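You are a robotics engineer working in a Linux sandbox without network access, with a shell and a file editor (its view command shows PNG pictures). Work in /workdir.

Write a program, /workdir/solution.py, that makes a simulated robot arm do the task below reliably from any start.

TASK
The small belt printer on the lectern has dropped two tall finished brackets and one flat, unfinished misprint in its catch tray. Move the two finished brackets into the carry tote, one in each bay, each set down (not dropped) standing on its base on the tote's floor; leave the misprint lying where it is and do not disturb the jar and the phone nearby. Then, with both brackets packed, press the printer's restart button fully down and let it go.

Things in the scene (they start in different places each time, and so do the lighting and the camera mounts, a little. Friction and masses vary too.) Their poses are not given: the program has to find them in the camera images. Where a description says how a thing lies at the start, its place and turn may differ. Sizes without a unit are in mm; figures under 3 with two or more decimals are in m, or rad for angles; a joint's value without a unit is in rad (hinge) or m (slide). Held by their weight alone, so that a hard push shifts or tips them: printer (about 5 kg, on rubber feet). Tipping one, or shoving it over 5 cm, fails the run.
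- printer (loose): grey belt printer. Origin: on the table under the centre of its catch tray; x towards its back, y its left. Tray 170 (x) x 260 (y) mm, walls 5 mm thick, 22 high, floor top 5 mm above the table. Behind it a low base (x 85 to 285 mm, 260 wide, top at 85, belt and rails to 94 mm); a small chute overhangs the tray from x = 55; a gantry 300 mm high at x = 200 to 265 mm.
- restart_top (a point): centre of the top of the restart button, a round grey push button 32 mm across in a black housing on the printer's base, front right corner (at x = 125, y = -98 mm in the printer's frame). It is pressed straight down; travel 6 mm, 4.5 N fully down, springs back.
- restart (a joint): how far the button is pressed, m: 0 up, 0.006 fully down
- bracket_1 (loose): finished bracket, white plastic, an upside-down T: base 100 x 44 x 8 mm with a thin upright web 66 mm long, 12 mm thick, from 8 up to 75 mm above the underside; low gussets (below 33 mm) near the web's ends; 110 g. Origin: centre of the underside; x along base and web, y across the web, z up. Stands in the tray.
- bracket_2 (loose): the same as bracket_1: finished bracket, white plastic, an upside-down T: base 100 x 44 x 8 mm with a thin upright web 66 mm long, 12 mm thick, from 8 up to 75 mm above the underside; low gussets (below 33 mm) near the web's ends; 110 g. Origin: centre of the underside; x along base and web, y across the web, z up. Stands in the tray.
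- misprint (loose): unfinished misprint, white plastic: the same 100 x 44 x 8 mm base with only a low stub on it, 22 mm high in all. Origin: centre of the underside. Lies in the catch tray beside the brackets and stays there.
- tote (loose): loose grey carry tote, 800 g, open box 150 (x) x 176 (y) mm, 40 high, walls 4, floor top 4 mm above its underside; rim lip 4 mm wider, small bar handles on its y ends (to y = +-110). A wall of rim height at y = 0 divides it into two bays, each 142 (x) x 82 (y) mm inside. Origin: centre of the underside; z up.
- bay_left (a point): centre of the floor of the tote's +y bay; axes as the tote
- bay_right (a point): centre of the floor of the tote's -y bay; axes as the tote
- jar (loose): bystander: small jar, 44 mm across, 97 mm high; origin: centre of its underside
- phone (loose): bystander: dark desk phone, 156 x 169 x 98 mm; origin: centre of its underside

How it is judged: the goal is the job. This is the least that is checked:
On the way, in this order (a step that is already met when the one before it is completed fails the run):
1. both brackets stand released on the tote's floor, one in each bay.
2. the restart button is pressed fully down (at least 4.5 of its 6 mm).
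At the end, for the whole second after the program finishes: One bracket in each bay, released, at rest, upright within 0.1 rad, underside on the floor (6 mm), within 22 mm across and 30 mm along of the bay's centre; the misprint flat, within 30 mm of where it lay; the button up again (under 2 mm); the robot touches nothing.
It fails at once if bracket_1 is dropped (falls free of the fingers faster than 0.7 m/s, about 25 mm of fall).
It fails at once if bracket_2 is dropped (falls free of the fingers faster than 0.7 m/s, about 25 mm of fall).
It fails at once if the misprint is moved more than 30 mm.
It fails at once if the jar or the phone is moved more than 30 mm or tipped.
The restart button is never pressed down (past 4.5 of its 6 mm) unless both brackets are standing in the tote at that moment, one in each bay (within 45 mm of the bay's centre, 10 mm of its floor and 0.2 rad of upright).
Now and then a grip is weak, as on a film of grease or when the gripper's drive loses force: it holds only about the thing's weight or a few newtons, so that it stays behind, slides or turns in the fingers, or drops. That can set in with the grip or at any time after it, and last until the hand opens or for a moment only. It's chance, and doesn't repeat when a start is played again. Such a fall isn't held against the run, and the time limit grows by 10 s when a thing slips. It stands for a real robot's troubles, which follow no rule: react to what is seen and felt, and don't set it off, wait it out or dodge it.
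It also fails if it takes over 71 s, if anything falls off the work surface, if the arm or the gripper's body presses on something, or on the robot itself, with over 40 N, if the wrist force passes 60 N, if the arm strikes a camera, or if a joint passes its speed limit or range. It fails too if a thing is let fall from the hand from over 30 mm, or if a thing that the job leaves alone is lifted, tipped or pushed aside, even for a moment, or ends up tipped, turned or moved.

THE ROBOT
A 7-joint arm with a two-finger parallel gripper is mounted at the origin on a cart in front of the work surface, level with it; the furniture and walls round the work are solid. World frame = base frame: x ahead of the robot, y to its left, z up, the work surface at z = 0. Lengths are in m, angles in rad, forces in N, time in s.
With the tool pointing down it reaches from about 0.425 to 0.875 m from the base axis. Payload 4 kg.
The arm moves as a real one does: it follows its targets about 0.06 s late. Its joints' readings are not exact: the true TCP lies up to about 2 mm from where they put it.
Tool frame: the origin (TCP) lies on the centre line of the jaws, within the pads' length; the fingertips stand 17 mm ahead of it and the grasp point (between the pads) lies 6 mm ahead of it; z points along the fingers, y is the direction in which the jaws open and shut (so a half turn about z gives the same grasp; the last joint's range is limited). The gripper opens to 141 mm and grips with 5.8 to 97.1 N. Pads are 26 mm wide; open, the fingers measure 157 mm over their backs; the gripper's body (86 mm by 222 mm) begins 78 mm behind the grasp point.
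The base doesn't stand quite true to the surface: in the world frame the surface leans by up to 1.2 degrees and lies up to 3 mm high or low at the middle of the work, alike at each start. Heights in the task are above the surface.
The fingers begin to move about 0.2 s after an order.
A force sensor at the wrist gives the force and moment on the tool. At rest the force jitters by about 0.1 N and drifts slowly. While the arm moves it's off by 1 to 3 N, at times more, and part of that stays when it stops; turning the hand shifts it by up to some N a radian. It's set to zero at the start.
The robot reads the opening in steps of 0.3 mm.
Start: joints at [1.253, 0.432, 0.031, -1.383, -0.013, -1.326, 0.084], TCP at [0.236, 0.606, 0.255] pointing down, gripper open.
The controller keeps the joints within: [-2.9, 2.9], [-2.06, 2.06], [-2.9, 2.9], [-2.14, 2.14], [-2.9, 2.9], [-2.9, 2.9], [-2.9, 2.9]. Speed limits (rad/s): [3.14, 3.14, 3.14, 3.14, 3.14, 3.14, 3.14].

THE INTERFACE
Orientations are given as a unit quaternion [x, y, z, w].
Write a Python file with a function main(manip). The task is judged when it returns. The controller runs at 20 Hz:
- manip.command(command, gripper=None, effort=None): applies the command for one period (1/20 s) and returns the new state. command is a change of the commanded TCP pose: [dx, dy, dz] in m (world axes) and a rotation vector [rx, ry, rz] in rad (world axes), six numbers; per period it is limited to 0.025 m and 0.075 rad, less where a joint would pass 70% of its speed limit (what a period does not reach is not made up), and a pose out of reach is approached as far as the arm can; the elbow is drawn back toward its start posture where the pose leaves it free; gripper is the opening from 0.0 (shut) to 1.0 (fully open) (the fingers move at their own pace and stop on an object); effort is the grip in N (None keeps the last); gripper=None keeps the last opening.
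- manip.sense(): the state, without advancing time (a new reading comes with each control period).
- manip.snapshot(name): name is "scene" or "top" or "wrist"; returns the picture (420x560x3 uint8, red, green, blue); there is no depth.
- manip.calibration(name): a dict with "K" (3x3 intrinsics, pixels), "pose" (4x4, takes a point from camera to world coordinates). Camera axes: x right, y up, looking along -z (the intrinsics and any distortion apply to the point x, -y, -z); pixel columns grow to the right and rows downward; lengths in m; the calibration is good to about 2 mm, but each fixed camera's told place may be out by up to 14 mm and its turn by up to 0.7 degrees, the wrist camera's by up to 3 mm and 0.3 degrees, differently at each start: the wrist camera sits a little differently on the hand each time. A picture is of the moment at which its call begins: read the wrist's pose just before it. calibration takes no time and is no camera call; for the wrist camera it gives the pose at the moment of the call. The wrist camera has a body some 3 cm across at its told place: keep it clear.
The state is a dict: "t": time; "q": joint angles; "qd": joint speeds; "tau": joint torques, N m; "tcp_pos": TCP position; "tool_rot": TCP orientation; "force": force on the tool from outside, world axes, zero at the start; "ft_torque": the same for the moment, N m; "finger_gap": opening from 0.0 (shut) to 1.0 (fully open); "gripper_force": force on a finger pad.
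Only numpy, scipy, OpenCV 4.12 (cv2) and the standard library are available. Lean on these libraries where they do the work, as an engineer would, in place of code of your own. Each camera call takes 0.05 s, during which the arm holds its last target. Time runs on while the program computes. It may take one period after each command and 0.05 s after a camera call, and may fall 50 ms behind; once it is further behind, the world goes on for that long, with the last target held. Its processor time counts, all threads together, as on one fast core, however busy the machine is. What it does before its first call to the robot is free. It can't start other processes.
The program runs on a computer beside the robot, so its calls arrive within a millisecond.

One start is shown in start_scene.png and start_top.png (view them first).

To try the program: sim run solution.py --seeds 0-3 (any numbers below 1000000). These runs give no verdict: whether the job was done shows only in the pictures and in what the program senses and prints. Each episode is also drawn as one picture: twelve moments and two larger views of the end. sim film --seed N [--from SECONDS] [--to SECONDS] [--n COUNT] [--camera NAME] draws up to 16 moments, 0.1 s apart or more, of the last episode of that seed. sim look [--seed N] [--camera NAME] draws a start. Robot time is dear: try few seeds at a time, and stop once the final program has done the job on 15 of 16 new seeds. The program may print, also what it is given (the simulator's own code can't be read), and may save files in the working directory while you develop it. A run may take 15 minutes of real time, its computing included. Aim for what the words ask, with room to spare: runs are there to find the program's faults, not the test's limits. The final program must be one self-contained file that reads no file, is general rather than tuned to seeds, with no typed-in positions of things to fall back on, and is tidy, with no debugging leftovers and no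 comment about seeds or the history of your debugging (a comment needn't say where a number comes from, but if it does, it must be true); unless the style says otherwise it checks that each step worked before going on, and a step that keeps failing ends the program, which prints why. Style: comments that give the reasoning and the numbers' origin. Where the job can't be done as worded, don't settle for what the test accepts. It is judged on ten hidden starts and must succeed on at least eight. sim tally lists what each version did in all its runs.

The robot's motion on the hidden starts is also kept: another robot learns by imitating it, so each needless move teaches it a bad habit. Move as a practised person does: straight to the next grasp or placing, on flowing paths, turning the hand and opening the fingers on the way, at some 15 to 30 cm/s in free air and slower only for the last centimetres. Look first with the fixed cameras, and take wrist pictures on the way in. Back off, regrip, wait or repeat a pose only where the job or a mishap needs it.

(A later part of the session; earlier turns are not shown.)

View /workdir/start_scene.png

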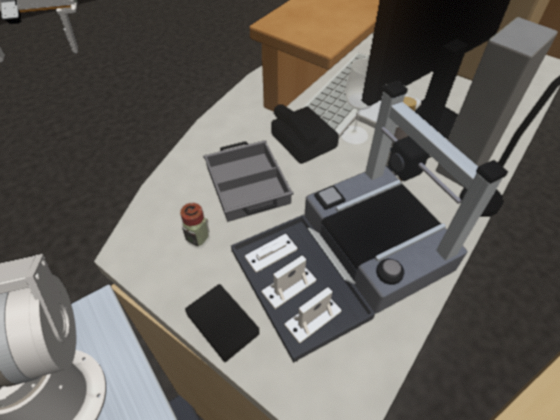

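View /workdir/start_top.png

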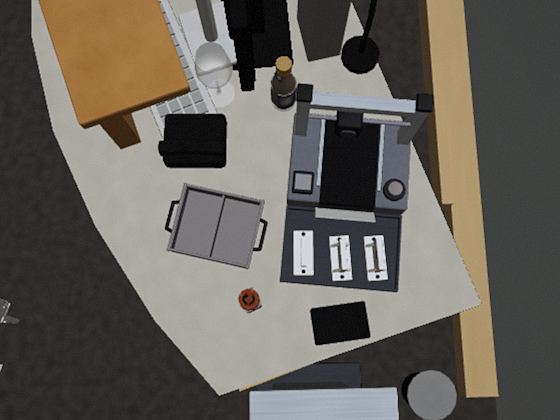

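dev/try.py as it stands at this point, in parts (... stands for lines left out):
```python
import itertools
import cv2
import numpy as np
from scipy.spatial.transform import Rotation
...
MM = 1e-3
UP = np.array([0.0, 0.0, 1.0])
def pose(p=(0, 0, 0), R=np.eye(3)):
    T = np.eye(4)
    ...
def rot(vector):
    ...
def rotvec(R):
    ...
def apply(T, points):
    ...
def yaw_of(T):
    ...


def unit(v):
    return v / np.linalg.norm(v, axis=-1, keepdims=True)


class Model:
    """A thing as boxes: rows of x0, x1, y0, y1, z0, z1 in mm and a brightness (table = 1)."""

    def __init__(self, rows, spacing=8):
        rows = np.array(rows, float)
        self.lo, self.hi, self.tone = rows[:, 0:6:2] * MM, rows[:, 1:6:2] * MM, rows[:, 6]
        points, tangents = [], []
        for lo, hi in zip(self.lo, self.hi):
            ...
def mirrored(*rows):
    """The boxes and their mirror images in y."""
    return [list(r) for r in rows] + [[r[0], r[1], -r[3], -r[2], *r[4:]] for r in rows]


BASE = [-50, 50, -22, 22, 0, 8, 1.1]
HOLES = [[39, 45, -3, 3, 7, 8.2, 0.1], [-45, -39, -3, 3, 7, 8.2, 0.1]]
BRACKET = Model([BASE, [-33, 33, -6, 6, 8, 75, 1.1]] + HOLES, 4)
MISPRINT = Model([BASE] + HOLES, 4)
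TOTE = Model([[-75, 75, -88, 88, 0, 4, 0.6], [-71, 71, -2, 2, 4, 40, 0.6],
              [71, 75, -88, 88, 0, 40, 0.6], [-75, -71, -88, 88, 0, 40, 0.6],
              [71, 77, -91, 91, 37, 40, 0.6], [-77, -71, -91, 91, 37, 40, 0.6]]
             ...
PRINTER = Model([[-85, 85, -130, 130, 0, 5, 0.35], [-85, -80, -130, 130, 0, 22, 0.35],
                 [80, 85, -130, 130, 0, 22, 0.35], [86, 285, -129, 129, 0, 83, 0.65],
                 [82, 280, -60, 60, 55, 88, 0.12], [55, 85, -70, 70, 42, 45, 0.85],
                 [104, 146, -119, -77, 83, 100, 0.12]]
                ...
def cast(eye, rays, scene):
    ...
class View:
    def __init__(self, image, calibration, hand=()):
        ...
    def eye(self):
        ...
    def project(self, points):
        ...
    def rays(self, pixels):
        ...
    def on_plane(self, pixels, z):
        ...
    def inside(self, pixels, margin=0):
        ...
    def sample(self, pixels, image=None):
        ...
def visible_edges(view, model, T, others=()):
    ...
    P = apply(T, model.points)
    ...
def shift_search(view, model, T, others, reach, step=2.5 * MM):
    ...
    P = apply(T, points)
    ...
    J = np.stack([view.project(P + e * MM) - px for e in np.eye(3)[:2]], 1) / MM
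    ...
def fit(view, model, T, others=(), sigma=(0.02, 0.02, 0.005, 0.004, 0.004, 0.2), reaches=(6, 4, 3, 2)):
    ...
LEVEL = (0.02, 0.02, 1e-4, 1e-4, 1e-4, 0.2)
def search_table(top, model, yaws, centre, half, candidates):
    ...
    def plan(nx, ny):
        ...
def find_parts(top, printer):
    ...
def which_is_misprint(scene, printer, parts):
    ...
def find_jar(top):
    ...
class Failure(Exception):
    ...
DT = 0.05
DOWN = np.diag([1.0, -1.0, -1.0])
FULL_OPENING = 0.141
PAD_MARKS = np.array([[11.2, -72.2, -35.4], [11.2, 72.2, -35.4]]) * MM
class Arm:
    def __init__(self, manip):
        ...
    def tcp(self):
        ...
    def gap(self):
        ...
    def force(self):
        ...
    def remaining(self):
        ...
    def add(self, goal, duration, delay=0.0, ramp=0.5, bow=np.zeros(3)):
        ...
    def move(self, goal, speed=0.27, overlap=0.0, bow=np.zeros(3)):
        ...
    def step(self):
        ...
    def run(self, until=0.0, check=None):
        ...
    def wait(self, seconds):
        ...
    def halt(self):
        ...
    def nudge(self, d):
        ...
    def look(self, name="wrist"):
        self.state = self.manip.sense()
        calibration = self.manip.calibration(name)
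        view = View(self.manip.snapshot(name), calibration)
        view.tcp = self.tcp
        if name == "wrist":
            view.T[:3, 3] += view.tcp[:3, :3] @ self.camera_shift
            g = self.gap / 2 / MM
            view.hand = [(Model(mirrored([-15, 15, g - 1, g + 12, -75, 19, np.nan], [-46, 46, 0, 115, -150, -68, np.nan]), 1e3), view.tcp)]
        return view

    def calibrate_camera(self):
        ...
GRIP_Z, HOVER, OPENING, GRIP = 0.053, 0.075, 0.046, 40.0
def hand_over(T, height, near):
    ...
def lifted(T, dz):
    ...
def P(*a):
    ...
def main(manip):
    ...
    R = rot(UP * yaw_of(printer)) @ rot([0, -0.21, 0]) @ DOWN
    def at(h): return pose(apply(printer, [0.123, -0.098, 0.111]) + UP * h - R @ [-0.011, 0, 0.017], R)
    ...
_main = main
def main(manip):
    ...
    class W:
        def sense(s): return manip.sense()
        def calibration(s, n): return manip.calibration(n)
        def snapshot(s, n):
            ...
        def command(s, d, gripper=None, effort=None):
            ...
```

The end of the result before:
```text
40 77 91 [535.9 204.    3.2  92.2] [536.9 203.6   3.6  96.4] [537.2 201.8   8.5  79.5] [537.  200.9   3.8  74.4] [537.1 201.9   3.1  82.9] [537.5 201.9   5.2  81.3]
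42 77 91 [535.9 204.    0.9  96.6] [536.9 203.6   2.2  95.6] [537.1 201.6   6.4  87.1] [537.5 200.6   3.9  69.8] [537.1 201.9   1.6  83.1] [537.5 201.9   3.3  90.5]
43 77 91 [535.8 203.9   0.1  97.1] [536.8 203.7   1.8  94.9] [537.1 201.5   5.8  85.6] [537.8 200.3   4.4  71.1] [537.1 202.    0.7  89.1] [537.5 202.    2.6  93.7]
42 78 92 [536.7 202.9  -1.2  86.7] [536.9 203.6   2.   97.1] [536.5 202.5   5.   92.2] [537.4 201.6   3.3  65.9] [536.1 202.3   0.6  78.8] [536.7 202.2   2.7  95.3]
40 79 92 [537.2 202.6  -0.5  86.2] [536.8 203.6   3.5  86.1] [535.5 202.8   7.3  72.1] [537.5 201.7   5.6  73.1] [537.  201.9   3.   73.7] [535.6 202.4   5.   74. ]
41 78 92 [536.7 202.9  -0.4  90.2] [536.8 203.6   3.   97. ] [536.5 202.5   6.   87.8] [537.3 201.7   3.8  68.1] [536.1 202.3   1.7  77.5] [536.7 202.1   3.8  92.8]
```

```bash
cd /workdir; cat > solution.py <<'E'
"""Pack the two finished brackets into the tote, then press the printer's restart button.

Things are modelled as boxes. The fixed cameras find them to a few centimetres; fitting the
models' edges to wrist pictures taken on the way in gives the last millimetres. Motion is a sum
of overlapping smooth strokes, so corners are rounded and corrections blend in without a stop.
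Poses are 4x4 matrices in the world frame, lengths are in m unless multiplied by MM.
"""
import itertools

import cv2
import numpy as np
from scipy.spatial.transform import Rotation

cv2.setNumThreads(1)  # all threads' time is charged, so more of them gain nothing

MM = 1e-3
DT = 0.05
X, Y, UP = np.eye(3)
DOWN = np.diag([1.0, -1.0, -1.0])  # tool pointing down, wrist camera on the +x side

FULL_OPENING = 141 * MM
TIP = 17 * MM       # fingertips ahead of the TCP
GRIP_Z = 53 * MM    # TCP above a bracket's underside: the tips stop at 36 mm, above the gussets
HOVER = 75 * MM     # rise from the grasp that takes the tips over the webs and the 97 mm jar
CARRY = 60 * MM     # lift that takes a bracket 2 cm over the tote's rim
OPENING = 46 * MM   # 17 mm to spare on each side of the web, well short of the next bracket
GRIP = 40.0         # N; ample for 110 g, also against turning between the pads
BAYS = (43 * MM, -43 * MM)  # y of the bays' centres: half the divider plus half a bay
BUTTON = np.array([125, -98, 112]) * MM  # printer frame; the height was measured by touch
GOOD_FIT = 0.6      # share of a model's edges that a true match finds
ATTEMPTS = 5        # per bracket; more would not fit in the time limit


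class Failure(Exception):
    """A step that cannot be completed; ends the program."""


class Mishap(Exception):
    """A bracket is not where it should be; it has to be looked for and taken again."""


# ---------------------------------------------------------------- geometry

def pose(p=(0, 0, 0), R=np.eye(3)):
    T = np.eye(4)
    T[:3, :3], T[:3, 3] = R, p
    return T


def rot(vector):
    return cv2.Rodrigues(np.array(vector, float))[0]


def rotvec(R):
    return Rotation.from_matrix(R).as_rotvec()


def apply(T, points):
    return np.asarray(points) @ T[:3, :3].T + T[:3, 3]


def unit(v):
    return v / np.linalg.norm(v, axis=-1, keepdims=True)


def yaw_of(T):
    return np.arctan2(T[1, 0], T[0, 0])


def lean_of(T):
    return np.arccos(np.clip(T[2, 2], -1, 1))


def raised(T, dz):
    return pose(UP * dz) @ T


def difference(A, B):
    """Shift and turn, in world axes, that take pose A to pose B."""
    return np.r_[B[:3, 3] - A[:3, 3], rotvec(B[:3, :3] @ A[:3, :3].T)]


def displaced(T, d):
    return pose(T[:3, 3] + d[:3], rot(d[3:]) @ T[:3, :3])


def apart(A, B):
    """Distance and angle between two poses."""
    return np.linalg.norm(difference(A, B).reshape(2, 3), axis=1)


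def levelled(T):
    """T made upright, by the half turn that faces away from the robot: brackets and bays are
    symmetric, and the last joint is in mid-range when the hand faces that way."""
    yaw, outward = yaw_of(T), np.arctan2(T[1, 3], T[0, 3])
    return pose(T[:3, 3], rot(UP * (yaw - np.pi * np.round((yaw - outward) / np.pi))))


# ---------------------------------------------------------------- models

class Model:
    """A thing as boxes: rows of x0, x1, y0, y1, z0, z1 in mm and a brightness (table = 1).
    Points are spread along the boxes' edges every `spacing` mm."""

    def __init__(self, rows, spacing=np.inf):
        rows = np.array(rows, float)
        self.lo, self.hi, self.tone = rows[:, 0:6:2] * MM, rows[:, 1:6:2] * MM, rows[:, 6]
        points, tangents = [np.zeros((0, 3))], [np.zeros((0, 3))]
        for (lo, hi), axis in itertools.product(zip(self.lo, self.hi), range(3)):
            n = int((hi - lo)[axis] / (spacing * MM))
            across = [a for a in range(3) if a != axis]
            for corner in itertools.product(*[(lo[a], hi[a]) for a in across]) if n else ():
                p = np.zeros((n, 3))
                p[:, across] = corner
                p[:, axis] = lo[axis] + (hi - lo)[axis] * (np.arange(n) + 0.5) / n
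                points.append(p)
                tangents.append(np.tile(np.eye(3)[axis], (n, 1)))
        self.points, self.tangents = np.vstack(points), np.vstack(tangents)

    def distance(self, T, points):
        """From each world point to the nearest box (negative inside), with the model at T."""
        p = ((points - T[:3, 3]) @ T[:3, :3])[..., None, :]
        out = np.maximum(self.lo - p, p - self.hi)
        return (np.linalg.norm(np.maximum(out, 0), axis=-1) + np.minimum(out.max(-1), 0)).min(-1)


def mirrored(*rows):
    """The boxes and their mirror images in y."""
    return [*rows, *([r[0], r[1], -r[3], -r[2], *r[4:]] for r in rows)]


# Main sizes are the task's; screw holes, lip, handles, belt, chute and the brightnesses were
# read off wrist pictures.
BASE = [[-50, 50, -22, 22, 0, 8, 1.1], [39, 45, -3, 3, 7, 8.2, 0.1], [-45, -39, -3, 3, 7, 8.2, 0.1]]
BRACKET = Model(BASE + [[-33, 33, -6, 6, 8, 75, 1.1]], 4)
MISPRINT = Model(BASE, 4)
TOTE = Model([[-75, 75, -88, 88, 0, 4, 0.6], [-71, 71, -2, 2, 4, 40, 0.6],
              [71, 75, -88, 88, 0, 40, 0.6], [-75, -71, -88, 88, 0, 40, 0.6],
              [71, 77.5, -91, 91, 39, 43, 0.6], [-77.5, -71, -91, 91, 39, 43, 0.6]]
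             + mirrored([-75, 75, 84, 88, 0, 40, 0.6], [-77, 77, 84, 91.5, 39, 43, 0.6],
                        [-32, 32, 102, 109, 36, 40, 0.1]), 10)
TRAY = [[-85, 85, -130, 130, 0, 5, 0.35], [-85, -80, -130, 130, 0, 22, 0.35],
        [80, 85, -130, 130, 0, 22, 0.35], *mirrored([-85, 85, 125, 130, 0, 22, 0.35])]
PRINTER = Model(TRAY + [[86, 285, -129, 129, 0, 83, 0.65], [82, 280, -60, 60, 55, 88, 0.12],
                        [55, 85, -70, 70, 42, 45, 0.85], [104, 146, -119, -77, 83, 100, 0.12]], 10)

# Envelopes to keep clear of. The printer's are its base, chute, button and display, and gantry.
PRINTER_BULK = Model(TRAY + [[82, 285, -130, 130, 0, 94, 1], [55, 85, -70, 70, 35, 75, 1],
                             [98, 150, -125, 125, 0, 113, 1], [190, 265, -140, 140, 0, 305, 1]])
MISPRINT_BULK = Model([[-50, 50, -22, 22, 0, 8, 1], [-33, 33, -6, 6, 0, 22, 1]])
JAR = Model([[-23, 23, -23, 23, 0, 97, 1]])


def hand_mask(gap):
    """What the hand hides from the wrist camera, in the tool frame; NaN marks it as unknown."""
    g = gap / 2 / MM
    return Model(mirrored([-15, 15, g - 1, g + 12, -75, 19, np.nan],
                          [-46, 46, 0, 115, -150, -68, np.nan]))


# ---------------------------------------------------------------- vision

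class View:
    """A picture with its camera; `hand` lists the (model, pose) pairs that hide part of it."""

    def __init__(self, image, calibration):
        self.rgb, self.K, self.hand = image, np.array(calibration["K"]), []
        self.T = np.array(calibration["pose"]) @ pose(R=DOWN)  # to x right, y down, z ahead
        # Blue separates white plastic from the cream table best.
        self.grey = cv2.GaussianBlur(image.astype(np.float32) @ np.float32([0.1, 0.2, 0.7]), (0, 0), 0.7)

    @property
    def eye(self):
        return self.T[:3, 3]

    def project(self, points):
        p = (np.asarray(points) - self.eye) @ self.T[:3, :3] @ self.K.T
        return p[..., :2] / p[..., 2:]

    def rays(self, pixels):
        p = np.c_[np.reshape(pixels, (-1, 2)), np.ones(np.size(pixels) // 2)]
        return unit(p @ np.linalg.inv(self.K).T @ self.T[:3, :3].T)

    def on_plane(self, pixel, z):
        ray = self.rays(pixel)[0]
        return self.eye + ray * (z - self.eye[2]) / ray[2]

    def inside(self, pixels, margin):
        return np.all((pixels >= margin) & (pixels < np.array(self.grey.shape[::-1]) - margin), axis=-1)

    def sample(self, pixels):
        """Brightness at a 2-D array of pixels."""
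        return cv2.remap(self.grey, pixels.astype(np.float32), None, cv2.INTER_LINEAR,
                         borderMode=cv2.BORDER_REPLICATE)


def cast(eye, rays, scene):
    """Distance to and brightness of the first box on each ray (9 m and 1 if there is none).
    The light comes from above: upright faces are half as bright as level ones."""
    depth, tone, index = np.full(len(rays), 9.0), np.ones(len(rays)), np.arange(len(rays))
    for model, T in scene:
        R = T[:3, :3]
        origin, d = (eye - T[:3, 3]) @ R, (rays @ R).astype(np.float32)
        inverse = 1 / np.where(np.abs(d) < 1e-9, 1e-9, d).T[:, None, :]
        a, b = ((c - origin).T.astype(np.float32)[:, :, None] * inverse for c in (model.lo, model.hi))
        enter = np.minimum(a, b)
        near = enter.max(0)
        near[(near > np.maximum(a, b).min(0)) | (near < 0)] = 9.0
        box = near.argmin(0)
        near, face = near[box, index], enter[:, box, index].argmax(0)
        facing_up = np.clip(-np.sign(d[index, face]) * R[2, face], 0, 1)
        hit = near < depth
        depth[hit], tone[hit] = near[hit], (model.tone[box] * (0.5 + 0.5 * facing_up))[hit]
    return depth, tone


def visible_edges(view, model, T, others):
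    """The model's edge points that should show as a step in brightness, and their normals in
    the picture, pointing to the bright side."""
    scene = [(model, T), *others, *view.hand]
    P = apply(T, model.points)
    px = view.project(P)
    along = view.project(P + model.tangents @ T[:3, :3].T * MM) - px
    distance = np.linalg.norm(P - view.eye, axis=1)
    seen = view.inside(px, 7) & (cast(view.eye, unit(P - view.eye), scene)[0] > distance - 0.5 * MM)
    px, normal = px[seen], unit(along[seen] + 1e-9) @ [[0, 1], [-1, 0]]
    # The step must be at the edge itself and still be there 1.5 pixels out, or blur hides it.
    sides = np.vstack([px + s * normal for s in (0.3, -0.3, 1.5, -1.5)])
    tone = cast(view.eye, view.rays(sides), scene)[1].reshape(4, -1)
    step, wide = tone[0] - tone[1], tone[2] - tone[3]
    good = (np.abs(step) > 0.09) & (wide * np.sign(step) > 0.09) & (np.abs(wide) < 1.6 * np.abs(step))
    return model.points[seen][good], (normal * np.sign(step)[:, None])[good]


def slide(view, model, T, others, reach):
    """Slide the model over the table, up to `reach`, to where its edges best meet the picture's."""
    points, normal = visible_edges(view, model, T, others)
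    if len(points) < 20:
        return T
    P = apply(T, points)
    px = view.project(P)
    J = np.stack([view.project(P + e * MM) - px for e in (X, Y)], 1) / MM
    shifts = np.array(list(itertools.product(np.arange(-reach, reach + MM, 2.5 * MM), repeat=2)))
    at, side = px[:, None] + shifts @ J, 1.5 * normal[:, None]
    # Capping the step stops one strong edge from outvoting many faint ones.
    score = np.clip(view.sample(at + side) - view.sample(at - side), -20, 40).sum(0)
    return pose([*shifts[score.argmax()], 0]) @ T


def nearest_steps(view, px, normal, reach):
    """The strongest rise in brightness within `reach` pixels along each normal, favouring near
    ones: its sub-pixel place and whether it stands clear of the noise."""
    s = np.arange(-reach - 1, reach + 1.1, 0.5)
    profile = view.sample(px[:, None] + s[:, None] * normal[:, None])
    rise, s = profile[:, 2:] - profile[:, :-2], s[1:-1]
    i = 1 + (rise * (1 - 0.4 * (s / reach) ** 2))[:, 1:-1].argmax(1)
    a, b, c = (rise[np.arange(len(i)), i + j] for j in (-1, 0, 1))
    offset = s[i] + np.clip(0.25 * (c - a) / np.maximum(2 * b - a - c, 1e-3), -0.5, 0.5)
    return px + offset[:, None] * normal, b > 4


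# How far a fit may move a pose: x, y, z and turns about them, as standard deviations.
ON_TABLE = (0.02, 0.02, 1e-4, 1e-4, 1e-4, 0.2)
STANDING = (0.02, 0.02, 0.003, 0.004, 0.004, 0.2)
FREE = (0.02, 0.02, 0.02, 0.2, 0.2, 0.2)


def fit(views, model, T, others=(), sigma=STANDING, reaches=(6, 4, 3, 2)):
    """Robust Gauss-Newton fit of the model's edges to the pictures. Returns the pose and the
    share of its visible edge points that were found where it puts them."""
    start, prior = T, 1 / np.square(sigma)
    for k, reach in enumerate(reaches):
        if k % 2 == 0:
            edges = [(view, *visible_edges(view, model, T, others)) for view in views]
            edges = [e for e in edges if len(e[1]) >= 20]
            if not edges:
                return start, 0.0
        steps = [nearest_steps(v, v.project(apply(T, p)), n, reach) for v, p, n in edges]
        found = np.concatenate([s[1] for s in steps])
        for _ in range(3):
            J, r = [], []
            for (view, points, normal), (target, _) in zip(edges, steps):
                P = apply(T, points)
                px = view.project(P)
                g = np.stack([((view.project(P + e * MM) - px) * normal).sum(1) for e in np.eye(3)], 1) / MM
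                J.append(np.hstack([g, np.cross(P - T[:3, 3], g)]))
                r.append(((target - px) * normal).sum(1))
            J, r = np.vstack(J), np.concatenate(r)
            weighted = J.T * found / (1 + (r / (0.3 * reach)) ** 2) ** 2
            T = displaced(T, np.linalg.solve(weighted @ J + np.diag(prior),
                                             weighted @ r - prior * difference(start, T)))
    return T, np.mean(found & (np.abs(r) < 1.2))


def refine(view, model, T, others=(), reach=12 * MM, sigma=STANDING):
    return fit([view], model, slide(view, model, T, others, reach), others, sigma)


def search_table(top, model, yaws, candidates):
    """Find a model anywhere in the top picture: correlate its drawing with a plan view at each
    yaw, then let the edge fit choose among the best few places."""
    cell = 6 * MM
    middle = top.on_plane(top.K[:2, 2], 30 * MM)
    lo, hi = model.lo.min(0), model.hi.max(0)
    centre, n = (lo + hi) / 2 * [1, 1, 0], int(np.linalg.norm((hi - lo)[:2]) / 2 / cell) + 2

    def plan(nx, ny):
        x, y = np.meshgrid(np.arange(-nx, nx + 1), np.arange(-ny, ny + 1))
        return middle + cell * np.dstack([x, y, 0 * x])

    area = plan(70, 85)  # about what the camera sees
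    picture = top.sample(top.project(area))
    depth, tone = cast(top.eye, unit(plan(n, n).reshape(-1, 3) - top.eye),
                       [(model, pose(middle * [1, 1, 0] - centre))])
    drawing = cv2.GaussianBlur(tone.reshape(2 * n + 1, -1).astype(np.float32), (0, 0), 0.7)
    mask = cv2.dilate((depth < 9).astype(np.uint8).reshape(drawing.shape), np.ones((7, 7)))
    scores = []
    for yaw in yaws:
        turn = cv2.getRotationMatrix2D((n, n), -np.degrees(yaw), 1)
        d, m = (cv2.warpAffine(a, turn, a.shape) for a in (drawing, mask))
        scores.append(cv2.matchTemplate(picture, d, cv2.TM_CCOEFF_NORMED, mask=m))
    scores, found = np.nan_to_num(scores, posinf=0), []
    for _ in range(candidates):
        k, j, i = np.unravel_index(scores.argmax(), scores.shape)
        scores[:, max(j - 8, 0):j + 9, max(i - 8, 0):i + 9] = -1
        R = rot(UP * yaws[k])
        T = pose(area[j + n, i + n] * [1, 1, 0] - R @ centre, R)
        for reach in (30 * MM, 10 * MM):
            T, share = refine(top, model, T, (), reach, ON_TABLE)
        found.append((T, share))
        if share > 0.8:
            break
    return max(found, key=lambda f: f[1])


def find_parts(top, printer):
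    """The three white bases, side by side on the dark floor of the tray."""
    x, y = np.meshgrid(np.arange(-80, 53, 2), np.arange(-124, 125, 2))  # up to the bright chute
    plan = top.sample(top.project(apply(printer, np.dstack([x, y, 0 * x + 13]) * MM)))
    white = np.float32(plan > np.percentile(plan, [30, 90]).mean())
    base = np.zeros((61, 61), np.float32)  # 100 x 44 mm of white in a dark margin, 2 mm a cell
    base[16:45, 2:59], base[19:42, 5:56] = -1, 1
    yaws = np.arange(-36, 37, 3)
    scores = np.array([cv2.filter2D(white, -1, cv2.warpAffine(base, turn, base.shape),
                                    borderType=cv2.BORDER_CONSTANT)
                       for turn in (cv2.getRotationMatrix2D((30, 30), -float(a), 1) for a in yaws)])
    parts = []
    for _ in range(3):
        k, j, i = np.unravel_index(scores.argmax(), scores.shape)
        if scores[k, j, i] < 0.3 * (base > 0).sum():
            raise Failure("the top camera does not show three parts in the tray")
        scores[:, max(j - 25, 0):j + 26] = 0
        parts.append(printer @ pose(np.array([x[j, i], y[j, i], 5]) * MM, rot(UP * np.radians(yaws[k]))))
    return parts


def which_is_misprint(scene, printer, parts):
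    """Draw the tray with each part in turn as the flat one, and take the drawing that is most
    like the slanting scene picture, where tall webs are plain to see."""
    corners = scene.project(apply(printer, list(itertools.product((-0.085, 0.05), (-0.13, 0.13), (0, 0.08)))))

    def window(margin):
        return np.dstack(np.meshgrid(*[np.arange(int(a) - margin, int(b) + margin, 2)
                                       for a, b in zip(corners.min(0), corners.max(0))]))

    pixels, picture, scores = window(0), scene.sample(window(30)), []  # margin for both cameras' errors
    for k in range(3):
        things = [(MISPRINT if i == k else BRACKET, T) for i, T in enumerate(parts)]
        tone = cast(scene.eye, scene.rays(pixels), [(PRINTER, printer), *things])[1]
        drawing = cv2.GaussianBlur(tone.reshape(pixels.shape[:2]).astype(np.float32), (0, 0), 0.7)
        scores.append(cv2.matchTemplate(picture, drawing, cv2.TM_CCOEFF_NORMED).max())
    return int(np.argmax(scores))


def find_jar(top):
    """The jar by its lid, the only red disc of that size; None if there is none."""
    r, g, _ = cv2.split(cv2.GaussianBlur(top.rgb, (0, 0), 1).astype(np.float32))
    red = cv2.morphologyEx(np.uint8((r > 1.75 * g) & (r > g + 35)), cv2.MORPH_CLOSE, np.ones((7, 7)))
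    _, _, stats, centres = cv2.connectedComponentsWithStats(red)
    height = JAR.hi[0, 2]
    size = 44 * MM * top.K[0, 0] / (top.eye[2] - height)
    misfit = np.abs(stats[:, 2:4] / size - 1).sum(1) + np.abs(stats[:, 4] / size ** 2 - np.pi / 4)
    if misfit.min() < 1:
        return pose(top.on_plane(centres[misfit.argmin()], height) * [1, 1, 0])
    return None


#SEARCH

# ---------------------------------------------------------------- the arm

# Front edges of the pads' upper ends with the hand wide open, in the tool frame: the mean of
# what the wrist camera showed over a dozen mountings.
PAD_MARKS = np.array([[11.2, -72.2, -35.4], [11.2, 72.2, -35.4]]) * MM


class Arm:
    """Runs queued strokes. `target` is the pose commanded so far, `goal` where the queue ends."""

    def __init__(self, manip):
        self.manip, self.state = manip, manip.sense()
        self.target = self.goal = self.tcp
        self.strokes, self.last_step = [], np.zeros(6)
        self.opening, self.effort = FULL_OPENING, GRIP
        self.camera_shift = np.zeros(3)

    @property
    def tcp(self):
        return pose(self.state["tcp_pos"], Rotation.from_quat(self.state["tool_rot"]).as_matrix())

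    @property
    def gap(self):
        return self.state["finger_gap"] * FULL_OPENING

    @property
    def force(self):
        return np.array(self.state["force"])

    @property
    def remaining(self):
        return max(map(len, self.strokes), default=0) * DT

    def stroke(self, goal, duration, delay=0.0, ramp=0.5, bow=(0, 0, 0)):
        """Add a stroke from the present goal to a new one. It speeds up and slows down over the
        share `ramp` of its time, and swings out by the vector `bow` half way."""
        n = max(int(np.ceil(duration / DT)), 1)
        u = (np.arange(n) + 0.5) / n
        speed = np.sin(np.pi / 2 * np.minimum(np.minimum(u, 1 - u) / ramp, 1)) ** 1.5
        s = np.r_[0, np.cumsum(speed) / speed.sum()]
        path = np.outer(s, difference(self.goal, goal))
        path[:, :3] += np.outer(np.sin(np.pi * s), bow)
        self.strokes.append([np.zeros(6)] * round(delay / DT) + list(np.diff(path, axis=0)))
        self.goal = goal

    def move(self, goal, speed=0.27, overlap=0.3, bow=(0, 0, 0)):
        """Queue a move that starts `overlap` seconds before the queue would run out."""
        length, angle = apart(self.goal, goal)
        cruise = max(np.hypot(length, 2.2 * np.linalg.norm(bow)) / speed, angle / 0.9)
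        ramp = np.clip(1.1 * cruise, 0.2, 0.5)
        duration = max(cruise + 0.89 * ramp, 2 * ramp)  # the two ramps lose 0.89 of one's time
        self.stroke(goal, duration, max(self.remaining - overlap, 0), ramp / duration, bow)

    def steer(self, goal):
        """Bend the move under way towards a corrected goal."""
        self.stroke(goal, max(self.remaining, 0.3))

    def step(self):
        d = sum((s.pop(0) for s in self.strokes), np.zeros(6))
        self.strokes = [s for s in self.strokes if s]
        target = displaced(self.target, d)
        if not self.strokes:  # overlapping turns do not add up exactly
            target = displaced(target, np.clip(difference(target, self.goal), -0.01, 0.01))
        self.last_step, self.target = difference(self.target, target), target
        self.state = self.manip.command(self.last_step, gripper=self.opening / FULL_OPENING,
                                        effort=self.effort)

    def run(self, until=0.0, stop=lambda: False):
        """Go on until `until` seconds of the queue are left. True if `stop` ended it early."""
        while self.remaining > until + 1e-6:
            self.step()
            if stop():
                return True
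        return False

    def wait(self, seconds, stop=lambda: False):
        self.stroke(self.goal, seconds)
        return self.run(stop=stop)

    def halt(self):
        """Drop the queue at once, as on contact."""
        self.strokes, self.goal = [], self.target

    def brake(self):
        """Drop the queue and slow to a stop within three periods."""
        self.strokes = [[self.last_step * share for share in (0.75, 0.5, 0.25)]]
        self.goal = displaced(self.target, 1.5 * self.last_step)

    def creep(self, distance, speed, stop):
        """Go straight down at a steady speed until `stop`; False if that never came."""
        self.stroke(raised(self.goal, -distance), distance / speed, max(self.remaining - DT, 0), 1e-3)
        stopped = self.run(stop=stop)
        self.halt()
        return stopped

    def look(self, name="wrist"):
        self.state = self.manip.sense()
        calibration = self.manip.calibration(name)
        view = View(self.manip.snapshot(name), calibration)
        view.tcp = self.tcp
        if name == "wrist":
            view.T[:3, 3] += view.tcp[:3, :3] @ self.camera_shift
            view.hand = [(hand_mask(self.gap), view.tcp)]
        return view

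    def calibrate_camera(self):
        """Find where the wrist camera sits today from the upper ends of the open pads, which
        glare white in its first picture. If they do not, its told place (3 mm) has to do."""
        view = self.look()
        white = cv2.morphologyEx(np.uint8(view.rgb.min(2) > 243), cv2.MORPH_OPEN, np.ones((7, 5)))
        _, labels, stats, centres = cv2.connectedComponentsWithStats(white)
        A, b = np.zeros((3, 3)), np.zeros(3)
        for mark in apply(view.tcp, PAD_MARKS):  # each is the top of a patch of 8 x 22 pixels
            k = np.linalg.norm(centres - view.project(mark) - [0, 11], axis=1).argmin()
            if not 6 <= stats[k, cv2.CC_STAT_WIDTH] <= 11:
                return
            row = stats[k, cv2.CC_STAT_TOP]
            ray = view.rays([np.nonzero(labels[row:row + 8] == k)[1].mean(), row - 0.5])[0]
            across = np.eye(3) - np.outer(ray, ray)
            A, b = A + across, b + across @ (mark - view.eye)
        shift = view.tcp[:3, :3].T @ np.linalg.solve(A, b)
        if np.linalg.norm(shift) < 6 * MM:
            self.camera_shift = shift


#PLAN

# ---------------------------------------------------------------- the job

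WEB_GRASP = pose(UP * GRIP_Z, DOWN)  # the tool in a bracket's frame, jaws across the web


class Job:
    def __init__(self, manip):
        self.arm = Arm(manip)
        self.packed = {}  # bracket index -> bay index

    def run(self):
        self.survey()
        self.fly_in()
        for k in (0, 1):
            self.pack(k)
        self.check_load()
        self.press_button()

    # -- what stands where

    def survey(self):
        self.arm.calibrate_camera()
        self.top, scene = self.arm.look("top"), self.arm.look("scene")
        # The printer's tray faces the robot; the tote repeats itself after half a turn.
        self.printer, share = search_table(self.top, PRINTER, np.radians(np.arange(-45, 46, 6)), 2)
        if share < 0.5:
            raise Failure("the top camera does not show the printer")
        self.tote, share = search_table(self.top, TOTE, np.radians(np.arange(-90, 90, 7.5)), 4)
        if share < 0.5:
            raise Failure("the top camera does not show the tote")
        parts = find_parts(self.top, self.printer)
        self.misprint = parts.pop(which_is_misprint(scene, self.printer, parts))
        # The nearer bracket goes first, and to the farther bay, so neither passes over the other.
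        self.brackets = sorted(map(levelled, parts), key=lambda T: apart(T, self.tote)[0])
        self.jar = find_jar(self.top)
        if self.jar is None:
            raise Failure("the top camera does not show the jar, so no way past it can be planned")

    def scenery(self, without=None):
        """Everything modelled for the cameras, except one bracket."""
        return [(PRINTER, self.printer), (TOTE, self.tote), (MISPRINT, self.misprint),
                *((BRACKET, T) for k, T in enumerate(self.brackets) if k != without)]

    def obstacles(self, without):
        return [(PRINTER_BULK, self.printer), (TOTE, self.tote), (MISPRINT_BULK, self.misprint),
                (JAR, self.jar), (BRACKET, self.brackets[1 - without])]

    def bay(self, b):
        return levelled(self.tote @ pose([0, BAYS[b], 4 * MM]))

    def free_bays(self):
        """Farthest from the printer first."""
        return sorted(set(range(2)) - set(self.packed.values()),
                      key=lambda b: -apart(self.bay(b), self.printer)[0])

    def note_if_packed(self, k):
        """Count bracket k as packed if it stands well inside the job's limits in a free bay."""
        self.packed.pop(k, None)
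        for b in self.free_bays():
            offset = apply(np.linalg.inv(self.bay(b)), self.brackets[k][:3, 3])
            if np.all(np.abs(offset) < np.array([22, 16, 10]) * MM) and lean_of(self.brackets[k]) < 0.08:
                self.packed[k] = b
        return k in self.packed

    def refit_tote(self, view, reach):
        brackets = [(BRACKET, T) for T in self.brackets]
        tote, share = refine(view, TOTE, self.tote, brackets, reach)
        log('tote', tote, share)
        if share > 0.5:
            self.tote = tote
        return share > 0.5

    def fly_in(self):
        """Head for the first bracket. A picture some 12 cm short of it shows the tray, and so the
        top camera's error, which is nearly the same for everything on the table."""
        arm = self.arm
        arm.opening = OPENING
        arm.move(raised(self.brackets[0] @ WEB_GRASP, HOVER))
        for until in (0.65, 0.0):
            arm.run(until)
            view = arm.look()
            printer, share = refine(view, PRINTER, self.printer, self.scenery()[1:], 35 * MM)
            log('printer', printer, share)
            if share > 0.45:
                break
        else:
            raise Failure("the wrist camera does not show the printer where the top camera did")
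        self.top_error = shift = pose((printer - self.printer)[:3, 3] * [1, 1, 0])
        self.printer, self.tote, self.misprint, self.jar, *self.brackets = (
            shift @ T for T in (self.printer, self.tote, self.misprint, self.jar, *self.brackets))
        arm.steer(raised(self.brackets[0] @ WEB_GRASP, HOVER))
        arm.step()  # keeps the arm moving between two fits
        self.refit_tote(view, 15 * MM)

    # -- moving a bracket

    def pack(self, k):
        lost = False
        for _ in range(ATTEMPTS):
            try:
                if lost:
                    self.find_again(k)
                    if self.note_if_packed(k):
                        return
                if lost and not self.easy_to_take(k):
                    self.stand_up(k)
                else:
                    self.carry_to_bay(k, self.take(k))
                if self.note_if_packed(k):
                    return
                lost = False
            except Mishap as mishap:
                print(f"{self.arm.state['t']:.1f} s, bracket {k + 1}: {mishap}")
                lost = True
        raise Failure(f"bracket {k + 1} is not in its bay after {ATTEMPTS} attempts")

    def take(self, k):
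        """Grasp a standing bracket by its web. Returns its pose in the tool frame."""
        arm = self.arm
        arm.opening = OPENING
        hover = raised(levelled(self.brackets[k]) @ WEB_GRASP, HOVER)
        if np.any(apart(arm.goal, hover) > [MM, 0.01]):
            arm.move(hover)
        arm.run(0.2)
        T, share = refine(arm.look(), BRACKET, levelled(self.brackets[k]), self.scenery(k))
        log('bracket', self.brackets[k], T, share)
        if share < GOOD_FIT:
            raise Mishap("not standing where it was")
        self.brackets[k] = T = levelled(T)
        arm.steer(raised(T @ WEB_GRASP, HOVER))
        return self.close_on(k, WEB_GRASP, 12 * MM)

    def close_on(self, k, grasp, width):
        """Come in along the fingers and grip bracket k, which is `width` wide there."""
        arm, T = self.arm, self.brackets[k]
        arm.move(T @ grasp, 0.17)
        arm.run(0.6)
        rest = arm.force

        def blocked():
            return np.linalg.norm(arm.force - rest) > 10  # motion alone stays under 6 N

        if not arm.run(0.15, blocked):
            arm.opening = 0  # the fingers start 0.2 s later, when the hand has arrived
            arm.run(stop=blocked)
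        if blocked():
            arm.halt()
            self.let_go(width)
            raise Mishap("the fingers met something on the way in")
        arm.wait(0.8, lambda: arm.state["gripper_force"] > GRIP / 2)
        if abs(arm.gap - width) > 4 * MM:
            gap = arm.gap
            self.let_go(max(gap, width))
            raise Mishap(f"the fingers stopped {gap / MM:.0f} mm apart")
        self.width = arm.gap
        return np.linalg.inv(grasp)

    def run_holding(self, k, held, until=0.0, stop=lambda: False):
        """Arm.run with a bracket in the hand; the jaws snapping shut tell that it has gone."""
        arm = self.arm

        def gone():
            return arm.gap < self.width - 5 * MM

        stopped = arm.run(until, lambda: gone() or stop())
        self.brackets[k] = arm.tcp @ held
        if gone():
            arm.brake()
            raise Mishap("slipped out of the fingers")
        return stopped

    def see_held(self, view, k, held):
        """The held bracket's pose in the tool frame, as the wrist picture shows it."""
        others = self.scenery(k)
        T, share = fit([view], BRACKET, view.tcp @ held, others, FREE)
        log('held', np.linalg.inv(view.tcp) @ T, share)
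        if share < GOOD_FIT:
            # Between the pads it can only slide along them and turn about the jaws' axis.
            guesses = [view.tcp @ pose([x * MM, 0, z * MM], rot(Y * a)) @ held for x in (-12, 0, 12)
                       for z in (0, 10, 20, 30) for a in np.arange(-0.6, 0.61, 0.15)]
            T, share = best_fit([view], best_guesses(view, guesses, others), others)
            log('held again', np.linalg.inv(view.tcp) @ T, share)
        if share > GOOD_FIT:
            held = np.linalg.inv(view.tcp) @ T
        self.brackets[k] = view.tcp @ held
        return held

    def way_past(self, k, start, end):
        """Extra height and sideways bow of the shortest carry that clears everything. The jar
        often stands close to the straight line."""
        s = np.linspace(0, 1, 21)
        d = difference(start, end)
        outline = BRACKET.points[BRACKET.points[:, 2] == 0][::3]
        straight = np.array([apply(displaced(start, d * u), outline) for u in s])
        side = unit(np.cross(UP, d[:3]) + 1e-9)
        ways = sorted(itertools.product((0, 0.02, 0.04, 0.06), np.arange(-6, 7) * 0.012),
                      key=lambda way: 2 * way[0] + abs(way[1]))
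        near = [(m, T) for m, T in self.obstacles(k) if m is JAR or m is PRINTER_BULK or m is BRACKET]
        for height, bow in ways:
            path = straight + UP * height + np.sin(np.pi * s)[:, None, None] * bow * side
            # Keep 2 cm off, or as much as there is at the two ends.
            gaps = (model.distance(T, path).min(1) for model, T in near)
            if all(g.min() > min(20 * MM, 0.8 * g[0], 0.8 * g[-1]) > 0 for g in gaps):
                return height, bow * side
        return 0.07, np.zeros(3)

    def carry_to_bay(self, k, held):
        arm, b, origin = self.arm, self.free_bays()[0], self.brackets[k]
        height, bow = self.way_past(k, raised(origin, CARRY), raised(self.bay(b), CARRY))
        log('way', height, bow)
        height += CARRY
        arm.move(raised(arm.goal, height), 0.17)
        self.run_holding(k, held, 0.3)
        seen = self.see_held(arm.look(), k, held)
        if np.any(apart(held, seen) > [7 * MM, 0.1]):
            # A grip that has let it slide may let it fall: better put it back and take it anew.
            print(f"{arm.state['t']:.1f} s, bracket {k + 1}: slid in the fingers, taking it again")
            arm.brake()
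            self.set_down(k, seen, origin)
            return
        arm.move(raised(self.bay(b), height) @ np.linalg.inv(held), bow=bow)
        self.run_holding(k, held, 0.25)
        view = arm.look()
        seen = self.see_held(view, k, held)
        slid = np.any(apart(held, seen) > [4 * MM, 0.06])
        held = seen if slid else held
        self.run_holding(k, held, arm.remaining - DT)
        if not self.refit_tote(view, 10 * MM):
            self.run_holding(k, held)
            if not self.refit_tote(arm.look(), 40 * MM):
                self.set_down(k, held, origin, via=height)
                raise Failure("the wrist camera does not show the tote")
        above = raised(self.bay(b), height) @ np.linalg.inv(held)
        if slid:
            arm.move(above, 0.15)
        else:
            arm.steer(above)
        self.set_down(k, held, self.bay(b))

    def set_down(self, k, held, spot, via=None):
        """Lower the bracket until it is felt to stand on `spot`, let go, rise and look at it."""
        arm = self.arm
        hand = spot @ np.linalg.inv(held)
        if via:
            arm.move(raised(hand, via))
        arm.move(raised(hand, 6 * MM), 0.15, 0.25)  # heights are known to about 4 mm
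        self.run_holding(k, held, 0.6)
        rest = arm.force[2]
        if not self.run_holding(k, held, 0.1, lambda: arm.force[2] - rest > 6):
            # A weak grip lets the web slide up unfelt, so the search ends below the floor anyway.
            rest = arm.force[2]
            arm.creep(14 * MM, 0.025, lambda: arm.force[2] - rest > 2.5)
        arm.halt()
        self.brackets[k] = arm.tcp @ held
        log('touch', spot, self.brackets[k])
        self.let_go(self.width)
        arm.run(0.3)
        T, share = fit([arm.look()], BRACKET, self.brackets[k], self.scenery(k), FREE)
        log('placed', T, share)
        if share < GOOD_FIT or lean_of(T) > 0.08:
            raise Mishap("not seen standing after it was let go")
        self.brackets[k] = T

    def let_go(self, width):
        """Open clear of something `width` wide and start back along the fingers."""
        arm = self.arm
        arm.opening = min(width + OPENING - 12 * MM, FULL_OPENING)
        if not arm.wait(1.0, lambda: arm.gap > min(width + 6 * MM, arm.opening - MM)):
            raise Failure("the gripper does not open")
        arm.halt()
        arm.move(arm.goal @ pose(-UP * HOVER), 0.2)

#RECOVER

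    # -- the button

    def check_load(self):
        """The button may only be pressed with both brackets in place: make sure, in the last
        picture of the tote, that the second has not upset the first."""
        T, share = fit([self.arm.last_view], BRACKET, self.brackets[0], self.scenery(0), FREE)
        log('first', T, share)

    def press_button(self):
        """Press with the shut fingertips. The hand leans 12 degrees back, which keeps the wrist
        camera 3 cm clear of the gantry, so it is the tips' rear edge that touches."""
        arm = self.arm
        R = rot(UP * yaw_of(self.printer)) @ rot(-Y * np.radians(12)) @ DOWN
        touch = pose(apply(self.printer, BUTTON) - R @ [-9 * MM, 0, TIP], R)
        arm.opening = 0
        arm.move(raised(touch, 35 * MM))
        for _ in range(3):
            arm.move(raised(touch, 5 * MM), 0.1)
            arm.run(0.1)
            rest, trace = arm.force[2], []

            def bottomed():
                trace.append((arm.tcp[2, 3], arm.force[2] - rest))
                return trace[-1][1] > 9  # twice what the spring gives when fully down

            stopped = arm.creep(22 * MM, 0.015, bottomed)
            arm.wait(0.1)
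            # The spring shows as some millimetres of moderate force before the hard stop.
            sprung = [z for z, force in trace if 1.5 < force < 6]
            log('press', touch, arm.tcp, stopped, np.array(trace)[-14:].T * [[1000], [1]])
            arm.move(raised(touch, 35 * MM), 0.15)
            if stopped and sprung and max(sprung) - min(sprung) > 2 * MM:
                arm.run()
                return
            arm.run()
            printer, share = refine(arm.look(), PRINTER, self.printer, (), 25 * MM)
            if share > 0.45:
                self.printer = printer
                touch = pose(apply(self.printer, BUTTON) - R @ [-9 * MM, 0, TIP], R)
        raise Failure("the restart button was not felt to go down")


def main(manip):
    job = Job(manip)
    try:
        job.run()
        print("Both brackets are packed and the printer is restarted.")
    except Failure as failure:
        job.arm.run()
        print(f"Stopped: {failure}.")
E
python3 - <<'E'
s=open('/workdir/solution.py').read()
s=s.replace("#SEARCH",'''def best_guesses(view, guesses, others, count=6):
    """The bracket poses among `guesses` whose edges have the most steps near them."""
    def support(T):
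        points, normal = visible_edges(view, BRACKET, T, others)
        if len(points) < 20:
            return 0
        return nearest_steps(view, view.project(apply(T, points)), normal, 3)[1].mean()

    return sorted(guesses, key=support)[-count:]


def best_fit(views, guesses, others):
    return max((fit(views, BRACKET, T, others, FREE) for T in guesses), key=lambda f: f[1])
''')
s=s.replace("#RECOVER",'''    def find_again(self, k):
        arm = self.arm
        arm.opening = 0.12
        T = self.brackets[k]
        arm.move(raised(arm.goal, max(0.14 - arm.goal[2, 3], 0)), 0.2)
        arm.move(pose([T[0, 3] - 0.03, T[1, 3], 0.2], DOWN))
        arm.run(); arm.wait(0.2)
        view = arm.look(); arm.look('scene')
        T, share = refine(view, BRACKET, levelled(pose([T[0, 3], T[1, 3], 0.005], T[:3, :3])), self.scenery(k), 0.03)
        log('found', T, share)
        if share < 0.75:
            arm.move(pose([0, 0.07, -0.03]) @ arm.goal); arm.run(); arm.look()
            raise Failure('lost')
        self.brackets[k] = T

    def easy_to_take(self, k):
        return True
''')
s=s.replace("        view.tcp = self.tcp\n","        view.tcp, self.last_view = self.tcp, view\n")
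open('/workdir/solution.py','w').write(s)
E
cat >> dev/harness.py <<'E'

def log(*a):
    print(*[np.round(np.r_[x[:3,3]*1e3,np.degrees(rotvec(x[:3,:3]))],1).tolist() if np.shape(x)==(4,4) else np.round(x,3).tolist() if not isinstance(x,str) else x for x in a])
E
cat solution.py dev/harness.py > dev/try.py; sim run dev/try.py --seeds 1-4
```

```text
seed 1: ran (22.32 s, 0.22 s of it while the program computed)
  peaks (forces smoothed over 0.04 s; joint_speed as a share of its limit): {'wrist_N': 16.34, 'joint_speed': 0.2}
  printed:
    printer [492.5, -42.1, 0.6, 0.0, 0.0, -4.6] 0.735
    tote [488.7, 333.7, 1.1, 0.1, -0.0, 11.1] 0.8
    bracket [475.3, 45.5, 5.0, 0.0, 0.0, -4.5] [476.3, 45.4, 3.0, 0.0, -0.0, -3.6] 0.825
    way 0 [0.036, -0.0, -0.0]
    held [1.4, -0.0, 54.2, 179.7, 0.0, -5.1] 0.868
    held [0.9, -0.0, 55.4, 179.7, 0.2, -3.8] 0.887
    tote [487.7, 333.0, 0.9, 0.1, -0.0, 11.0] 0.839
    touch [479.4, 375.2, 5.0, 0.0, 0.0, 11.0] [479.0, 374.1, 1.7, -0.1, 0.1, 11.1]
    placed [479.4, 374.8, -1.1, -0.0, -1.1, 11.1] 0.931
    bracket [462.0, -124.0, 5.0, 0.0, 0.0, -7.5] [462.8, -123.7, 3.7, -0.0, -0.1, -6.7] 0.861
    way 0.04 [0.024, -0.002, -0.0]
    held [1.6, -0.2, 55.4, 179.7, 0.2, -4.7] 0.855
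    held [0.8, -0.1, 54.8, 179.5, 0.4, -2.1] 0.778
    tote [487.8, 332.9, 2.1, 0.1, -0.1, 11.0] 0.821
    touch [496.1, 290.7, 6.0, 0.0, 0.0, 11.0] [495.7, 289.7, 3.0, -0.1, 0.1, 11.1]
    placed [496.0, 290.2, -1.7, -0.0, -1.1, 11.1] 0.933
    first [479.4, 376.4, 1.9, 0.2, -0.9, 11.1] 0.87
    Traceback (most recent call last):
      File "/workdir/dev/try.py", line 884, in main
        try: _main(W())
             ~~~~~^^^^^
      File "/workdir/dev/try.py", line 866, in main
        job.run()
        ~~~~~~~^^
      File "/workdir/dev/try.py", line 546, in run
        self.press_button()
        ~~~~~~~~~~~~~~~~~^^
      File "/workdir/dev/try.py", line 850, in press_button
        log('press', touch, arm.tcp, stopped, np.array(trace)[-14:].T * [[1000], [1]])
        ~~~^^^^^^^^^^^^^^^^^^^^^^^^^^^^^^^^^^^^^^^^^^^^^^^^^^^^^^^^^^^^^^^^^^^^^^^^^^^
      File "/workdir/dev/try.py", line 891, in log
        print(*[np.round(np.r_[x[:3,3]*1e3,np.degrees(rotvec(x[:3,:3]))],1).tolist() if np.shape(x)==(4,4) else np.round(x,3).tolist() if not isinstance(x,str) else x for x in a])
                                                                                                                ~~~~~~~~^^^^^
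    numpy._core._exceptions._UFuncOutputCastingError: Cannot cast ufunc 'multiply' output from dtype('float64') to dtype('bool') with casting rule 'same_kind'
    
    /workdir/data/run_15860639.pkl
seed 2: ran (21.03 s, 0.23 s of it while the program computed)
  peaks (forces smoothed over 0.04 s; joint_speed as a share of its limit): {'wrist_N': 13.21, 'joint_speed': 0.28}
  printed:
    printer [497.3, -38.1, 0.3, -0.0, -0.0, -2.1] 0.619
    tote [493.4, 309.1, 1.1, 0.1, -0.0, -13.8] 0.634
    bracket [477.6, 50.5, 5.0, 0.0, 0.0, -13.5] [482.3, 51.7, 4.6, 0.0, -0.0, -12.2] 0.931
    way 0 [-0.0, 0.0, 0.0]
    held [-0.1, -0.3, 50.8, 177.5, 1.1, 5.3] 0.742
    held [0.2, -0.1, 55.5, 179.8, 0.2, -2.6] 0.86
    tote [485.8, 313.1, 1.2, 0.1, -0.0, -13.7] 0.831
    touch [495.9, 354.9, 5.3, 0.0, 0.0, -13.7] [495.5, 353.9, 3.5, -0.1, 0.1, -13.6]
    placed [495.3, 354.4, -0.3, 0.2, -0.8, -13.7] 0.908
    bracket [481.3, -37.7, 5.0, 0.0, 0.0, 7.5] [484.7, -37.2, 6.1, 0.0, -0.0, 6.0] 0.885
    way 0 [-0.0, -0.0, 0.0]
    held [0.8, -0.1, 51.5, 177.2, 0.4, 6.8] 0.744
    held [0.6, -0.1, 59.0, 179.6, -0.1, -1.9] 0.781
    tote [485.9, 312.6, 1.2, 0.1, -0.0, -13.8] 0.782
    touch [475.7, 270.8, 5.1, 0.0, 0.0, -13.8] [475.1, 269.8, -0.6, -0.1, 0.2, -13.8]
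    placed [475.8, 270.0, -0.9, 0.3, -1.0, -13.8] 0.925
    first [496.2, 356.6, -0.3, -0.0, -1.0, -13.7] 0.907
    Traceback (most recent call last):
      File "/workdir/dev/try.py", line 884, in main
        try: _main(W())
             ~~~~~^^^^^
      File "/workdir/dev/try.py", line 866, in main
        job.run()
        ~~~~~~~^^
      File "/workdir/dev/try.py", line 546, in run
        self.press_button()
        ~~~~~~~~~~~~~~~~~^^
      File "/workdir/dev/try.py", line 850, in press_button
        log('press', touch, arm.tcp, stopped, np.array(trace)[-14:].T * [[1000], [1]])
        ~~~^^^^^^^^^^^^^^^^^^^^^^^^^^^^^^^^^^^^^^^^^^^^^^^^^^^^^^^^^^^^^^^^^^^^^^^^^^^
      File "/workdir/dev/try.py", line 891, in log
        print(*[np.round(np.r_[x[:3,3]*1e3,np.degrees(rotvec(x[:3,:3]))],1).tolist() if np.shape(x)==(4,4) else np.round(x,3).tolist() if not isinstance(x,str) else x for x in a])
                                                                                                                ~~~~~~~~^^^^^
    numpy._core._exceptions._UFuncOutputCastingError: Cannot cast ufunc 'multiply' output from dtype('float64') to dtype('bool') with casting rule 'same_kind'
    
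    /workdir/data/run_15861588.pkl
seed 3: ran (25.24 s, 0.24 s of it while the program computed)
  peaks (forces smoothed over 0.04 s; joint_speed as a share of its limit): {'wrist_N': 16.34, 'joint_speed': 0.32}
  printed:
    printer [466.7, -14.4, -0.2, 0.0, -0.1, 7.3] 0.688
    tote [486.7, 303.1, 1.9, 0.2, -0.0, -20.4] 0.797
    bracket [435.4, 66.1, 5.0, 0.0, 0.0, -1.2] [434.8, 66.3, 3.7, -0.0, -0.1, -0.4] 0.878
    way 0.06 [-0.0, 0.0, 0.0]
    held [1.3, -0.1, 56.1, 179.2, 0.0, -5.5] 0.796
    held [-0.2, -0.1, 58.6, 179.3, 0.8, -0.3] 0.875
    tote [486.1, 305.2, 0.5, 0.2, -0.0, -20.1] 0.9
    touch [500.8, 345.6, 4.7, 0.0, 0.0, -20.1] [500.4, 344.6, -1.9, -0.1, 0.1, -20.0]
    placed [500.1, 344.7, -6.0, -0.0, -1.0, -19.4] 0.864
    bracket [500.1, 344.7, -6.0, -0.0, -1.0, -19.4] [500.1, 344.7, -6.0, 0.0, 0.0, -19.4] 0.0
    9.9 s, bracket 1: not standing where it was
    found [500.1, 344.6, 4.0, 0.1, 0.1, -19.6] 0.819
    bracket [451.6, -22.5, 5.0, 0.0, 0.0, 7.8] [450.8, -20.7, 3.7, -0.0, -0.0, 7.7] 0.766
    way 0.06 [-0.0, 0.0, 0.0]
    held [2.4, 0.0, 54.7, 179.6, -0.4, -4.7] 0.783
    held [0.4, 0.3, 56.2, 178.2, -0.1, 3.9] 0.829
    tote [486.1, 304.9, 1.6, 0.2, -0.0, -20.2] 0.869
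    touch [471.3, 264.5, 5.5, 0.0, 0.0, -20.2] [471.0, 263.5, 3.0, -0.1, 0.2, -20.1]
    placed [471.0, 263.5, 3.0, -0.1, 0.2, -20.1] 0.0
    19.3 s, bracket 2: not seen standing after it was let go
    found [471.4, 263.8, 4.1, 0.1, 0.0, -20.0] 0.821
    first [499.9, 343.0, 0.4, 0.4, -1.0, -20.2] 0.87
    Traceback (most recent call last):
      File "/workdir/dev/try.py", line 884, in main
        try: _main(W())
             ~~~~~^^^^^
      File "/workdir/dev/try.py", line 866, in main
        job.run()
        ~~~~~~~^^
      File "/workdir/dev/try.py", line 546, in run
        self.press_button()
        ~~~~~~~~~~~~~~~~~^^
      File "/workdir/dev/try.py", line 850, in press_button
        log('press', touch, arm.tcp, stopped, np.array(trace)[-14:].T * [[1000], [1]])
        ~~~^^^^^^^^^^^^^^^^^^^^^^^^^^^^^^^^^^^^^^^^^^^^^^^^^^^^^^^^^^^^^^^^^^^^^^^^^^^
      File "/workdir/dev/try.py", line 891, in log
        print(*[np.round(np.r_[x[:3,3]*1e3,np.degrees(rotvec(x[:3,:3]))],1).tolist() if np.shape(x)==(4,4) else np.round(x,3).tolist() if not isinstance(x,str) else x for x in a])
                                                                                                                ~~~~~~~~^^^^^
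    numpy._core._exceptions._UFuncOutputCastingError: Cannot cast ufunc 'multiply' output from dtype('float64') to dtype('bool') with casting rule 'same_kind'
    
    /workdir/data/run_15863627.pkl
seed 4: ran (24.61 s, 0.26 s of it while the program computed)
  peaks (forces smoothed over 0.04 s; joint_speed as a share of its limit): {'wrist_N': 16.35, 'joint_speed': 0.21}
  printed:
    printer [522.1, -42.6, 0.1, 0.0, -0.0, -8.7] 0.769
    tote [417.9, 248.3, 1.9, 0.0, -0.0, 10.5] 0.877
    bracket [514.0, 45.8, 5.0, 0.0, 0.0, -9.1] [513.7, 46.0, 4.8, 0.0, -0.0, -9.0] 0.867
    way 0 [-0.0, -0.0, 0.0]
    held [1.4, -0.2, 52.9, 179.4, -0.1, -4.7] 0.84
    held [1.2, -0.1, 54.8, 179.0, 0.1, -4.7] 0.846
    tote [417.4, 248.6, 0.2, 0.0, -0.0, 10.5] 0.877
    touch [409.6, 290.8, 4.2, 0.0, 0.0, 10.5] [409.3, 289.8, 0.7, -0.1, 0.1, 10.6]
    placed [409.5, 290.6, 0.8, -0.1, -0.6, 10.6] 0.939
    bracket [489.4, -120.4, 5.0, 0.0, 0.0, -18.1] [491.7, -122.5, 5.0, 0.0, -0.0, -16.5] 0.741
    way 0 [0.047, 0.01, -0.0]
    held [0.5, -0.4, 84.1, 177.3, 0.2, 4.9] 0.704
    12.5 s, bracket 2: slid in the fingers, taking it again
    12.6 s, bracket 2: slipped out of the fingers
    found [491.7, -121.9, 5.9, 0.1, -0.1, -15.9] 0.979
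    bracket [491.7, -121.9, 5.9, 0.1, -0.1, -15.9] [491.8, -121.7, 6.1, -0.1, -0.0, -16.4] 0.974
    way 0 [0.047, 0.01, -0.0]
    held [-0.1, 0.1, 50.9, 177.0, -0.2, 4.8] 0.725
    held [-0.6, 0.1, 52.2, 177.2, -0.3, 5.5] 0.775
    tote [417.8, 248.0, 1.4, 0.1, -0.0, 10.5] 0.883
    touch [425.6, 205.7, 5.4, 0.0, 0.0, 10.5] [426.2, 203.8, 7.6, -0.1, 0.1, 10.4]
    placed [425.3, 203.6, 0.1, 0.2, -0.8, 10.5] 0.914
    first [410.0, 291.5, 3.4, -0.0, -0.6, 10.7] 0.943
    Traceback (most recent call last):
      File "/workdir/dev/try.py", line 884, in main
        try: _main(W())
             ~~~~~^^^^^
      File "/workdir/dev/try.py", line 866, in main
        job.run()
        ~~~~~~~^^
      File "/workdir/dev/try.py", line 546, in run
        self.press_button()
        ~~~~~~~~~~~~~~~~~^^
      File "/workdir/dev/try.py", line 850, in press_button
        log('press', touch, arm.tcp, stopped, np.array(trace)[-14:].T * [[1000], [1]])
        ~~~^^^^^^^^^^^^^^^^^^^^^^^^^^^^^^^^^^^^^^^^^^^^^^^^^^^^^^^^^^^^^^^^^^^^^^^^^^^
      File "/workdir/dev/try.py", line 891, in log
        print(*[np.round(np.r_[x[:3,3]*1e3,np.degrees(rotvec(x[:3,:3]))],1).tolist() if np.shape(x)==(4,4) else np.round(x,3).tolist() if not isinstance(x,str) else x for x in a])
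                                                                                                                ~~~~~~~~^^^^^
    numpy._core._exceptions._UFuncOutputCastingError: Cannot cast ufunc 'multiply' output from dtype('float64') to dtype('bool') with casting rule 'same_kind'
    
    /workdir/data/run_15873227.pkl
seed 1 drawn, picture: /workdir/pics/film_20_1.png
seed 2 drawn, picture: /workdir/pics/film_20_2.png
seed 3 drawn, picture: /workdir/pics/film_20_3.png
seed 4 drawn, picture: /workdir/pics/film_20_4.png
4 run
```

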